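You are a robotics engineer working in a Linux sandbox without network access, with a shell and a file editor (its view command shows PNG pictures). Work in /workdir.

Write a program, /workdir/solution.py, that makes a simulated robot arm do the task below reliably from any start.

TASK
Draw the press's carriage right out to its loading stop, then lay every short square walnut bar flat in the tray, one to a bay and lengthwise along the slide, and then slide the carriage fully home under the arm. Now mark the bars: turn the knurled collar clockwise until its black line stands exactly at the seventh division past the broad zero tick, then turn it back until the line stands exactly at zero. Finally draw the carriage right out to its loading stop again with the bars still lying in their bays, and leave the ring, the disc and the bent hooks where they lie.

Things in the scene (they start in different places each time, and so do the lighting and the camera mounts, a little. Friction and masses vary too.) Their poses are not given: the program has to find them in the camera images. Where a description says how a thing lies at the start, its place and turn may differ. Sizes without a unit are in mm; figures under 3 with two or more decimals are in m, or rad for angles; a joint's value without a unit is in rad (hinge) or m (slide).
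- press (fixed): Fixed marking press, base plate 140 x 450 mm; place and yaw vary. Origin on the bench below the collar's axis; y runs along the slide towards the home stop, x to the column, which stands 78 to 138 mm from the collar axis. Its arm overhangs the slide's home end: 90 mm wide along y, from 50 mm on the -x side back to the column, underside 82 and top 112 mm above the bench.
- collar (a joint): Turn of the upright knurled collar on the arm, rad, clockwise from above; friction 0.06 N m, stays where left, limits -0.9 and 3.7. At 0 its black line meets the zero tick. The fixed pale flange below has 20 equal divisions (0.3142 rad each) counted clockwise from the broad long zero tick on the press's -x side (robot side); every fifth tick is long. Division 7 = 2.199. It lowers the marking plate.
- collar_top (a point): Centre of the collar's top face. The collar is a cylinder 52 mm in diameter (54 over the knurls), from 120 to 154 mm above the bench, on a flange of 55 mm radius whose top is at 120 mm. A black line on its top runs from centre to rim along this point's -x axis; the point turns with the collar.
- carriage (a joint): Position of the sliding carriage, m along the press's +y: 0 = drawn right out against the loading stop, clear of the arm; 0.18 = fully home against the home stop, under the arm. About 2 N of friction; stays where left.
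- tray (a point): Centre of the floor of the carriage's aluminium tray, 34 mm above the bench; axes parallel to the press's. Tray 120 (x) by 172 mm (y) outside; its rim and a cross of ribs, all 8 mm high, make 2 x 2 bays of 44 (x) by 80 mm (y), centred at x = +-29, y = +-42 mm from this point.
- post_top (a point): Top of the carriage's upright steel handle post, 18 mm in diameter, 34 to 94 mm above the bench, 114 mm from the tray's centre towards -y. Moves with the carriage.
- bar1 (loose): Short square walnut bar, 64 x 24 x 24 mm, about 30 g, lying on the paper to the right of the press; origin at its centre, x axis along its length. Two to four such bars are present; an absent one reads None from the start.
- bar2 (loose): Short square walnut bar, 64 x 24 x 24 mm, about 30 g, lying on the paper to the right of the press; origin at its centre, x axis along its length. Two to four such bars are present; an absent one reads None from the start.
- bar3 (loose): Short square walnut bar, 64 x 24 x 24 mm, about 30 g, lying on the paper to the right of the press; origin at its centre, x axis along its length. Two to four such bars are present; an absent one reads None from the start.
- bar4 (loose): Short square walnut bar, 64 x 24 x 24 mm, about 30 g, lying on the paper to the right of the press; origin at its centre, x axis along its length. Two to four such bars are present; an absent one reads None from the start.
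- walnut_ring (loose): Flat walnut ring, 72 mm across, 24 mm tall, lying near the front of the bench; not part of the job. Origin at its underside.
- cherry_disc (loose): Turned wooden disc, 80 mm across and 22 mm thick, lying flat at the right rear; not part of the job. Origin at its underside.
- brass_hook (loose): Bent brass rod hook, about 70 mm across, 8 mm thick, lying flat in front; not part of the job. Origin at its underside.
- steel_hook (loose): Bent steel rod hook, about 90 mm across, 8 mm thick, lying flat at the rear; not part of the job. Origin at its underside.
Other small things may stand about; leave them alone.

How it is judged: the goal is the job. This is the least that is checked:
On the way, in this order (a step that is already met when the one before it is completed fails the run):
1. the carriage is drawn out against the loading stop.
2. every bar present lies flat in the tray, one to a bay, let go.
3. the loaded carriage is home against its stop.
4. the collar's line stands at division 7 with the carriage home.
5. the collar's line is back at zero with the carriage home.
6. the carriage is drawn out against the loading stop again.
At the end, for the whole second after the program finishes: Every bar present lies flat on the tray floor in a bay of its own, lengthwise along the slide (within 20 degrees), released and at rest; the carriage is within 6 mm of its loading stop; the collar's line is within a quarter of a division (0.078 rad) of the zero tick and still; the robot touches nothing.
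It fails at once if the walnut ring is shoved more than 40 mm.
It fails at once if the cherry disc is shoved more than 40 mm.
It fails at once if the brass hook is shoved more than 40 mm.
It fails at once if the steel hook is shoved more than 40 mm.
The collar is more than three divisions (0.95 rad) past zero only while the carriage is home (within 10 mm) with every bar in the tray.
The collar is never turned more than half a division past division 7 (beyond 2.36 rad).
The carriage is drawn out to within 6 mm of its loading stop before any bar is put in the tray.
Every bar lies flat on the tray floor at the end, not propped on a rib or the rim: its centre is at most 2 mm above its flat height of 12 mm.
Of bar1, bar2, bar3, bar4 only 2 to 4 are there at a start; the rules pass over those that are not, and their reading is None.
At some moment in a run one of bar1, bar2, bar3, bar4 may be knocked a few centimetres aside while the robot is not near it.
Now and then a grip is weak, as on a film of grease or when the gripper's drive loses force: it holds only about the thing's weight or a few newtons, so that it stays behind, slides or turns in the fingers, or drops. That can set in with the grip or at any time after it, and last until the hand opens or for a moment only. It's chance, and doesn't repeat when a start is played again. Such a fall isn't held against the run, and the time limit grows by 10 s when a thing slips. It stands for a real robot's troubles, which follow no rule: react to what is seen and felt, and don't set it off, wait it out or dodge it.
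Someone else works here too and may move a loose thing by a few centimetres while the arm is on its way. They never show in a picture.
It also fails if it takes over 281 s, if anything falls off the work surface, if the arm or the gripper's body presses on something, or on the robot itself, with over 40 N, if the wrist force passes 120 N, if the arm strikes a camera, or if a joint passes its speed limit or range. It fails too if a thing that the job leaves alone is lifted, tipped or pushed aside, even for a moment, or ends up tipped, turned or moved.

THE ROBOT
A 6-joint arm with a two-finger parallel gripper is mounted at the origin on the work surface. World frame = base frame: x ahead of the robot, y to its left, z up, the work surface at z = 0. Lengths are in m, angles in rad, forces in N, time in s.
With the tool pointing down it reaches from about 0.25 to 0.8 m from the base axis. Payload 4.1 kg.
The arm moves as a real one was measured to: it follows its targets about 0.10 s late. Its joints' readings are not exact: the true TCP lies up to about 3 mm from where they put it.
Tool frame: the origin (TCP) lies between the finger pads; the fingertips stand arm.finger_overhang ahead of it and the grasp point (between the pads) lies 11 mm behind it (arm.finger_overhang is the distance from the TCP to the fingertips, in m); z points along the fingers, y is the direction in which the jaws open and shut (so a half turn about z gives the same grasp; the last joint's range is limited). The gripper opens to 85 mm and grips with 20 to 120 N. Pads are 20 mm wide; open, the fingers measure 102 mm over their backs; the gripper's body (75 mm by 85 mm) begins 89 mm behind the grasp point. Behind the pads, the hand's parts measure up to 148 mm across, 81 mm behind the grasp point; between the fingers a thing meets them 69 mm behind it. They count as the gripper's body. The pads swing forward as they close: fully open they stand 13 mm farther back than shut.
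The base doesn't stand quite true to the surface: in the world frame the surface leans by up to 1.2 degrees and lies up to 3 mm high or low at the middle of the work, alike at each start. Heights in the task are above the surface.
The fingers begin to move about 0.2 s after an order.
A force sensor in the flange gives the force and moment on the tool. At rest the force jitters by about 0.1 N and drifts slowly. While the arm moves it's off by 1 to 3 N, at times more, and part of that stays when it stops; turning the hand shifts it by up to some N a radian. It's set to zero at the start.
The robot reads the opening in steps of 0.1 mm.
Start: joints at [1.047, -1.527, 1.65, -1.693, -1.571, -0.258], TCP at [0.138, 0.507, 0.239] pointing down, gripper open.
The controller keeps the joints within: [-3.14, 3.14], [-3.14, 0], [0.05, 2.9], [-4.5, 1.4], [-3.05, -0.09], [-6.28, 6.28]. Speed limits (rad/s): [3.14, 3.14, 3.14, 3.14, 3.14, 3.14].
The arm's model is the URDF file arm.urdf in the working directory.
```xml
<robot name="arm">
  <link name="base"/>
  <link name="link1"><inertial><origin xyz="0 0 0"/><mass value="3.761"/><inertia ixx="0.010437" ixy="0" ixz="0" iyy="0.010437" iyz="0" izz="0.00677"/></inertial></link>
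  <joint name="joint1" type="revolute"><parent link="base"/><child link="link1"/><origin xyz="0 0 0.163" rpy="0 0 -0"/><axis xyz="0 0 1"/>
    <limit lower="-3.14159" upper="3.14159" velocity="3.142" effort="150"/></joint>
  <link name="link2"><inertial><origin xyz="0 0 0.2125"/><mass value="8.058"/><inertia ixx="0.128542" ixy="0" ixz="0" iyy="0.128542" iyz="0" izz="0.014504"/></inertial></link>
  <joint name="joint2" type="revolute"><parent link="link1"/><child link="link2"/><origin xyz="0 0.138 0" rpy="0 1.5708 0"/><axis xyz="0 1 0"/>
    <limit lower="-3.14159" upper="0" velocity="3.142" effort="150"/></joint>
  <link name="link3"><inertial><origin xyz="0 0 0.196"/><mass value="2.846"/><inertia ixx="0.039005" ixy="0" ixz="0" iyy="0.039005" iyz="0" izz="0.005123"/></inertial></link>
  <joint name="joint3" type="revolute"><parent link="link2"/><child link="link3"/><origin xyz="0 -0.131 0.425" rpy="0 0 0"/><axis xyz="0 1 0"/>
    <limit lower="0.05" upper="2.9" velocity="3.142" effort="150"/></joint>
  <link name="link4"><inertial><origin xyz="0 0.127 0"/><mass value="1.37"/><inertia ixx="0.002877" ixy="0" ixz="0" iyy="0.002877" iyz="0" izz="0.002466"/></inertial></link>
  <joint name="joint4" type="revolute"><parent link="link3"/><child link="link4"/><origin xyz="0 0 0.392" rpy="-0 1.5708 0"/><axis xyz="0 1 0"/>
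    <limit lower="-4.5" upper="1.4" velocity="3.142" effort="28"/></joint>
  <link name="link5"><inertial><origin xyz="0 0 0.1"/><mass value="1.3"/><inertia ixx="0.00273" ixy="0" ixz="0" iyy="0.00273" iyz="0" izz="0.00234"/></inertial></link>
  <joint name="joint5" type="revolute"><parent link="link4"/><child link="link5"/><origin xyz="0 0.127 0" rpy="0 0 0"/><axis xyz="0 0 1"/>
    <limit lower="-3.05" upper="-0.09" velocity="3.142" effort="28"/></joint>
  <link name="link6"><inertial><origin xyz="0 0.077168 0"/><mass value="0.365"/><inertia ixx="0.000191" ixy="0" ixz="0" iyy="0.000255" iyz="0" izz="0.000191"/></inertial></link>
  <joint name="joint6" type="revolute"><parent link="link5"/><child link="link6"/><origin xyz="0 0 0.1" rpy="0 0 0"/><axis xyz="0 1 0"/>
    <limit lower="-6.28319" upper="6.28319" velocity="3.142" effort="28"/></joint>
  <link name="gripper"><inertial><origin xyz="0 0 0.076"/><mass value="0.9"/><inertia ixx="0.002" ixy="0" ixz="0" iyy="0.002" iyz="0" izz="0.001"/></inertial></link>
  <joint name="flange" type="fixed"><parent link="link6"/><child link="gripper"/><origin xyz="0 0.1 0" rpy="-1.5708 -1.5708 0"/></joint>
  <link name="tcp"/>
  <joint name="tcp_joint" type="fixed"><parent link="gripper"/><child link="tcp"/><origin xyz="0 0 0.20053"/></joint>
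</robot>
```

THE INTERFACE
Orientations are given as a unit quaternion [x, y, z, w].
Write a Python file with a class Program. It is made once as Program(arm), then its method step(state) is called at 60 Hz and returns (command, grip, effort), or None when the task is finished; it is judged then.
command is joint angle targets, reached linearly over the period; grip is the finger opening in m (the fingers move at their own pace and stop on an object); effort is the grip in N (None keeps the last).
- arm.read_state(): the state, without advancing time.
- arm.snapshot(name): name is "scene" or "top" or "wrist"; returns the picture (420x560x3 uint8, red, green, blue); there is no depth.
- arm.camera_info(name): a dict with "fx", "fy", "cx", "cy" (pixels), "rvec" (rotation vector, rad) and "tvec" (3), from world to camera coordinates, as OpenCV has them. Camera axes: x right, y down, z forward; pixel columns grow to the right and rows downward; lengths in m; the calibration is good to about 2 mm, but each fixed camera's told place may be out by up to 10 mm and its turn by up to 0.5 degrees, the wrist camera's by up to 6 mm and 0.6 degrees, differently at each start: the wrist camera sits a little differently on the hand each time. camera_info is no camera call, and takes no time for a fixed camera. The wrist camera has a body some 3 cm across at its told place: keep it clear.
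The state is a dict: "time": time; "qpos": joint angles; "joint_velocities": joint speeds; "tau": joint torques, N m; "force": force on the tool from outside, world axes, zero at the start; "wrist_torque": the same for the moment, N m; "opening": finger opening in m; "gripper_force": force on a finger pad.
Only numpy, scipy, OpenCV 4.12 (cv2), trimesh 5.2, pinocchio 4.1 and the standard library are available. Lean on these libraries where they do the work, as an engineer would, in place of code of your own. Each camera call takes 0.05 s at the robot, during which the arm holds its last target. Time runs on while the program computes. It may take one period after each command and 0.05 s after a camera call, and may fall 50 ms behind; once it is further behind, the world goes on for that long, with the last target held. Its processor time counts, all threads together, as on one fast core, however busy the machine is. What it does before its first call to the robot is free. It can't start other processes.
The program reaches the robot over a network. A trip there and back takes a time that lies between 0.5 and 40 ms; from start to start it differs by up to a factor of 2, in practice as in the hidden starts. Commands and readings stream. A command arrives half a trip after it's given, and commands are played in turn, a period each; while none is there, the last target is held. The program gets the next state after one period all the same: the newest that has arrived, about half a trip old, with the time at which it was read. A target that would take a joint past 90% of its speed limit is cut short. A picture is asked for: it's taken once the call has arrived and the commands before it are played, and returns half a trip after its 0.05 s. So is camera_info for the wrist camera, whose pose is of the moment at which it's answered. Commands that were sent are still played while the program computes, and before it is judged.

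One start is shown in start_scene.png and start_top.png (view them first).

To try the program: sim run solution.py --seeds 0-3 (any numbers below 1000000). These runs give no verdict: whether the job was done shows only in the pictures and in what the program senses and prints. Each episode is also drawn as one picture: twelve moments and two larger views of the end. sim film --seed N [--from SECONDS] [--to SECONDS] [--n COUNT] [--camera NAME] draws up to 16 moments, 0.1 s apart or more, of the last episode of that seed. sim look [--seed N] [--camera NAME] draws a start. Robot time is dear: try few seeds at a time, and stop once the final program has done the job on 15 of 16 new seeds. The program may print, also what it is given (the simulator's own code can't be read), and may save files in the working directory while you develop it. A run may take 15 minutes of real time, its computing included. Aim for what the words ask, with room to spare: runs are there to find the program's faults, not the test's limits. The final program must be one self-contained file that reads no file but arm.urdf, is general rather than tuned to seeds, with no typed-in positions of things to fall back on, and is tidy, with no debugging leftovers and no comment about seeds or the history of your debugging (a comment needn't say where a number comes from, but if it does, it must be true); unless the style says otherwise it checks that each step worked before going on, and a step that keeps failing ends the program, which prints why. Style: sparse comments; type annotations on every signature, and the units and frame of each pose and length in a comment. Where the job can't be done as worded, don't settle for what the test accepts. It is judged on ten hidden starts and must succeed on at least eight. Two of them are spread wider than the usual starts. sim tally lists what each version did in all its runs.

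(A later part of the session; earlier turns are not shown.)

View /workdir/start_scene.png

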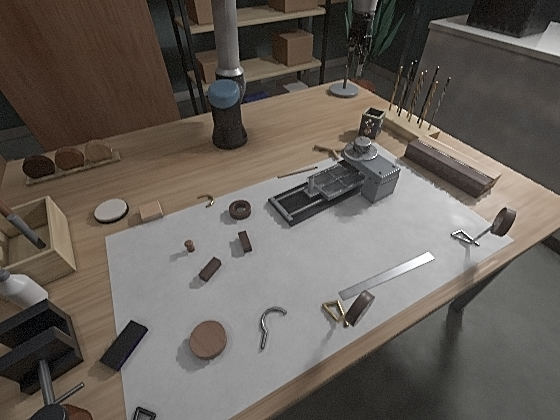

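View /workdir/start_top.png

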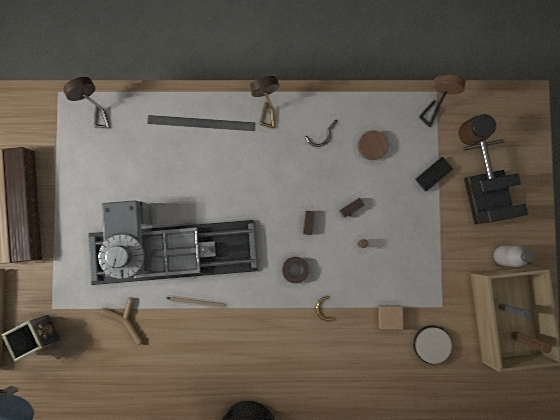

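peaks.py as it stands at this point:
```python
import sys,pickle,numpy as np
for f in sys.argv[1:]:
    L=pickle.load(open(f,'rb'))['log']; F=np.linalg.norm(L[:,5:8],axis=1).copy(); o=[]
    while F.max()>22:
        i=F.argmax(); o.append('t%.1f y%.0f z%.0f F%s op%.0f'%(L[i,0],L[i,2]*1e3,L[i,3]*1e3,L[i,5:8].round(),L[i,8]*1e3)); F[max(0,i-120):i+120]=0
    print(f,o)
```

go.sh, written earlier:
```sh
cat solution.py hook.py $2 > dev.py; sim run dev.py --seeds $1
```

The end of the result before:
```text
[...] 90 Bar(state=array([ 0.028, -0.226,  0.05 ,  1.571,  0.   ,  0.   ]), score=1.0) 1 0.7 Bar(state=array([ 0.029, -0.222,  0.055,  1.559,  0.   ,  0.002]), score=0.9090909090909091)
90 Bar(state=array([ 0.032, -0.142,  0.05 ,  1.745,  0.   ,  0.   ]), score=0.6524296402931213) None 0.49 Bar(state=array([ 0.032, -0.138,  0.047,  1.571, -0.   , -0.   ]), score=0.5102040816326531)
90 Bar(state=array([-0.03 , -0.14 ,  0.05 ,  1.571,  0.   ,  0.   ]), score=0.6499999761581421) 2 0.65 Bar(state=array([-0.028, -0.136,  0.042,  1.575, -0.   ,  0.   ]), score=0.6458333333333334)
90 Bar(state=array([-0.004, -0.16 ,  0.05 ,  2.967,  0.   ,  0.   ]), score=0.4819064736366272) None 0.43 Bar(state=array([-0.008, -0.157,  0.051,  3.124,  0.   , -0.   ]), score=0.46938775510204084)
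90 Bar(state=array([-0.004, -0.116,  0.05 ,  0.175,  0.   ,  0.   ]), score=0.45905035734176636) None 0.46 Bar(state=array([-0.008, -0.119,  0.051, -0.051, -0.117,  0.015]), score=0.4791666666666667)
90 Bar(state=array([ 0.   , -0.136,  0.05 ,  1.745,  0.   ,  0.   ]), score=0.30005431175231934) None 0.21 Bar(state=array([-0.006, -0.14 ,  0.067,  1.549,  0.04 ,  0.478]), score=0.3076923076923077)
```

```bash
cd /workdir; bash go.sh 103,111,116,127 | grep -v "lowest\|drawn"; python3 peaks.py $(ls -t d/run_*|head -4)
```

```text
seed 103: ran (146.74 s, 1.68 s of it while the program computed)
  peaks (forces smoothed over 0.04 s; joint_speed as a share of its limit): {'wrist_N': 14.25, 'joint_speed': 0.57}; upsets: ['bar3 knocked at 23.4 s', 'bar1 was moved 18 mm at 24.7 s']
  printed:
      10.7 s  press found from 7 views, misfit 0.11 px
       press [ 0.69    0.1264 -0.0001] [ 0.0048 -0.0003  0.0878] mount [ 0.0025 -0.0029  0.0013] [ 0.0001 -0.0014  0.0076]
      21.6 s  carriage seen at -0.5 mm, stop felt
      23.4 s  bars in their bays: 0, astray on the press: 0
       bar [-0.2023 -0.5256  0.0108  0.9932  0.0004  0.0048] 0.88 spot 0.99 0.018 [0.    0.    0.009]
      30.8 s  the grip on the bar did not hold
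      34.0 s  bars in their bays: 0, astray on the press: 0
       bar [-0.2019 -0.526   0.0108  0.9847  0.0004  0.0046] 0.88 spot 0.99 0.018 [0.    0.    0.009]
      49.5 s  bars in their bays: 1, astray on the press: 0
       bar [-0.3664 -0.4254  0.0117  1.3189 -0.0002  0.0026] 1.0 spot 0.99 0.018 [0.    0.    0.009]
      65.7 s  bars in their bays: 2, astray on the press: 0
       bar [-0.3154 -0.5564  0.0101 -0.0069  0.0012 -0.0062] 1.0 spot 0.97 0.021 [0.    0.    0.009]
      82.4 s  bars in their bays: 3, astray on the press: 0
       bar [-0.1293 -0.4713  0.0103  2.9656 -0.0007  0.0056] 0.92 spot 0.77 0.018 [0.    0.    0.009]
      98.5 s  bars in their bays: 4, astray on the press: 0
     110.0 s  carriage seen at 180.0 mm, stop felt
     121.0 s  collar seen at 7.01 divisions
     130.8 s  collar seen at -0.01 divisions
     141.5 s  carriage seen at -0.5 mm, stop felt
     143.4 s  bars in their bays: 4, astray on the press: 0
     145.4 s  job done
    d/run_2200096.pkl
seed 111: ran (159.71 s, 2.34 s of it while the program computed)
  peaks (forces smoothed over 0.04 s; joint_speed as a share of its limit): {'wrist_N': 15.84, 'joint_speed': 0.57}; upsets: ['bar1 knocked at 12.8 s']
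  printed:
      10.4 s  press found from 7 views, misfit 0.12 px
       press [0.4695 0.2696 0.0023] [0.0077 0.0002 0.0398] mount [ 0.0018 -0.0007  0.0025] [-0.004  -0.0023  0.0168]
      21.4 s  carriage seen at -1.5 mm, stop felt
      23.3 s  bars in their bays: 0, astray on the press: 0
       bar [ 0.0297 -0.3846  0.0107  0.5005 -0.0003  0.0043] 0.97 spot 0.98 0.011 [0.    0.    0.009]
      40.2 s  bars in their bays: 1, astray on the press: 0
       bar [-0.1042 -0.5789  0.0113  2.0785 -0.0005 -0.0009] 0.92 spot 0.97 0.009 [0.    0.    0.009]
      47.1 s  the grip on the bar did not hold
      50.6 s  bars in their bays: 1, astray on the press: 0
       bar [-0.0992 -0.5759  0.0113  2.0727 -0.0002 -0.0002] 0.95 spot 0.98 0.008 [0.    0.    0.009]
      66.5 s  bars in their bays: 2, astray on the press: 0
       bar [ 0.0209 -0.6842  0.0103  2.9126 -0.0007  0.0006] 0.89 spot 0.97 0.011 [0.    0.    0.009]
      83.1 s  bars in their bays: 3, astray on the press: 0
       bar [ 0.0366 -0.5254  0.0115  2.4915 -0.0003 -0.0024] 0.95 spot 0.96 0.011 [0.    0.    0.009]
      90.1 s  the grip on the bar did not hold
      93.6 s  bars in their bays: 3, astray on the press: 0
       bar [ 0.0368 -0.5247  0.0114  2.4802 -0.0005 -0.0016] 0.97 spot 0.97 0.011 [0.    0.    0.009]
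     109.1 s  bars in their bays: 4, astray on the press: 0
     121.4 s  carriage seen at 180.0 mm, stop felt
     132.3 s  collar seen at 6.99 divisions
     142.9 s  collar seen at 0.00 divisions
     154.4 s  carriage seen at -1.5 mm, stop felt
     156.3 s  bars in their bays: 4, astray on the press: 0
     158.4 s  job done
    d/run_2200707.pkl
seed 116: ran (124.95 s, 2.06 s of it while the program computed)
  peaks (forces smoothed over 0.04 s; joint_speed as a share of its limit): {'wrist_N': 14.01, 'joint_speed': 0.56}; upsets: ['bar3 knocked at 56.9 s']
  printed:
      10.3 s  press found from 7 views, misfit 0.14 px
       press [0.4722 0.3045 0.0027] [ 0.0083 -0.0002  0.1105] mount [-0.0047  0.003   0.0008] [-0.0065 -0.0015  0.0016]
      21.0 s  carriage seen at -1.5 mm, stop felt
      22.9 s  bars in their bays: 0, astray on the press: 0
       bar [ 0.013  -0.7454  0.0105  0.4606  0.001  -0.0017] 0.95 spot 0.98 0.016 [0.    0.    0.009]
      39.6 s  bars in their bays: 1, astray on the press: 0
       bar [-0.1115 -0.6588  0.0116  1.8901 -0.0005  0.0017] 0.98 spot 0.97 0.017 [0.    0.    0.009]
      55.8 s  bars in their bays: 2, astray on the press: 0
       bar [ 0.0554 -0.5932  0.0115  2.0539  0.0003  0.0003] 1.0 spot 0.95 0.015 [0.    0.    0.009]
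      73.0 s  bars in their bays: 3, astray on the press: 0
      87.3 s  carriage seen at 180.0 mm, stop felt
      97.5 s  collar seen at 7.01 divisions
     107.2 s  collar seen at -0.00 divisions
     118.6 s  carriage seen at -1.5 mm, stop felt
     121.5 s  bars in their bays: 3, astray on the press: 0
     123.6 s  job done
    d/run_2199467.pkl
seed 127: ran (152.42 s, 2.2 s of it while the program computed)
  peaks (forces smoothed over 0.04 s; joint_speed as a share of its limit): {'wrist_N': 14.24, 'joint_speed': 0.57}; upsets: ['bar4 knocked at 39.9 s']
  printed:
      10.3 s  press found from 7 views, misfit 0.11 px
       press [0.5392 0.3419 0.0029] [0.0084 0.0003 0.101 ] mount [ 0.0023  0.0008 -0.0007] [-0.0058  0.0056  0.011 ]
      20.8 s  carriage seen at -1.5 mm, stop felt
      22.7 s  bars in their bays: 0, astray on the press: 0
       bar [ 0.0236 -0.6851  0.0108  0.1747  0.0008  0.0011] 1.0 spot 0.99 0.005 [0.    0.    0.009]
      39.1 s  bars in their bays: 1, astray on the press: 0
       bar [-0.0994 -0.7132  0.0117  1.9798  0.0005 -0.0008] 1.0 spot 0.99 0.005 [0.    0.    0.009]
      57.5 s  bars in their bays: 1, astray on the press: 1
       bar [ 0.0388 -0.1285  0.0449  1.5665 -0.2014 -0.0735] 0.9 spot 1.0 0.005 [0.    0.    0.009]
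      73.1 s  bars in their bays: 2, astray on the press: 0
       bar [-0.0721 -0.6277  0.0115  1.8009  0.      0.0017] 1.0 spot 0.97 0.006 [0.    0.    0.009]
      88.8 s  bars in their bays: 3, astray on the press: 0
       bar [-0.0118 -0.6157  0.0112  2.0482 -0.0006  0.0027] 1.0 spot 0.94 0.006 [0.    0.    0.009]
     104.7 s  bars in their bays: 4, astray on the press: 0
     116.3 s  carriage seen at 180.0 mm, stop felt
     126.6 s  collar seen at 7.02 divisions
     136.2 s  collar seen at -0.00 divisions
     147.1 s  carriage seen at -1.5 mm, stop felt
     149.0 s  bars in their bays: 4, astray on the press: 0
     151.1 s  job done
    d/run_2200124.pkl
4 run
d/run_2200707.pkl ['t135.1 y0 z138 F[-16.  -3.  17.] op50']
d/run_2200124.pkl ['t65.8 y-129 z51 F[-14.  -4.  18.] op24']
d/run_2200096.pkl ['t123.8 y0 z138 F[-17.   2.  14.] op52']
d/run_2199467.pkl ['t100.3 y0 z138 F[-18.  -3.  17.] op50']
```

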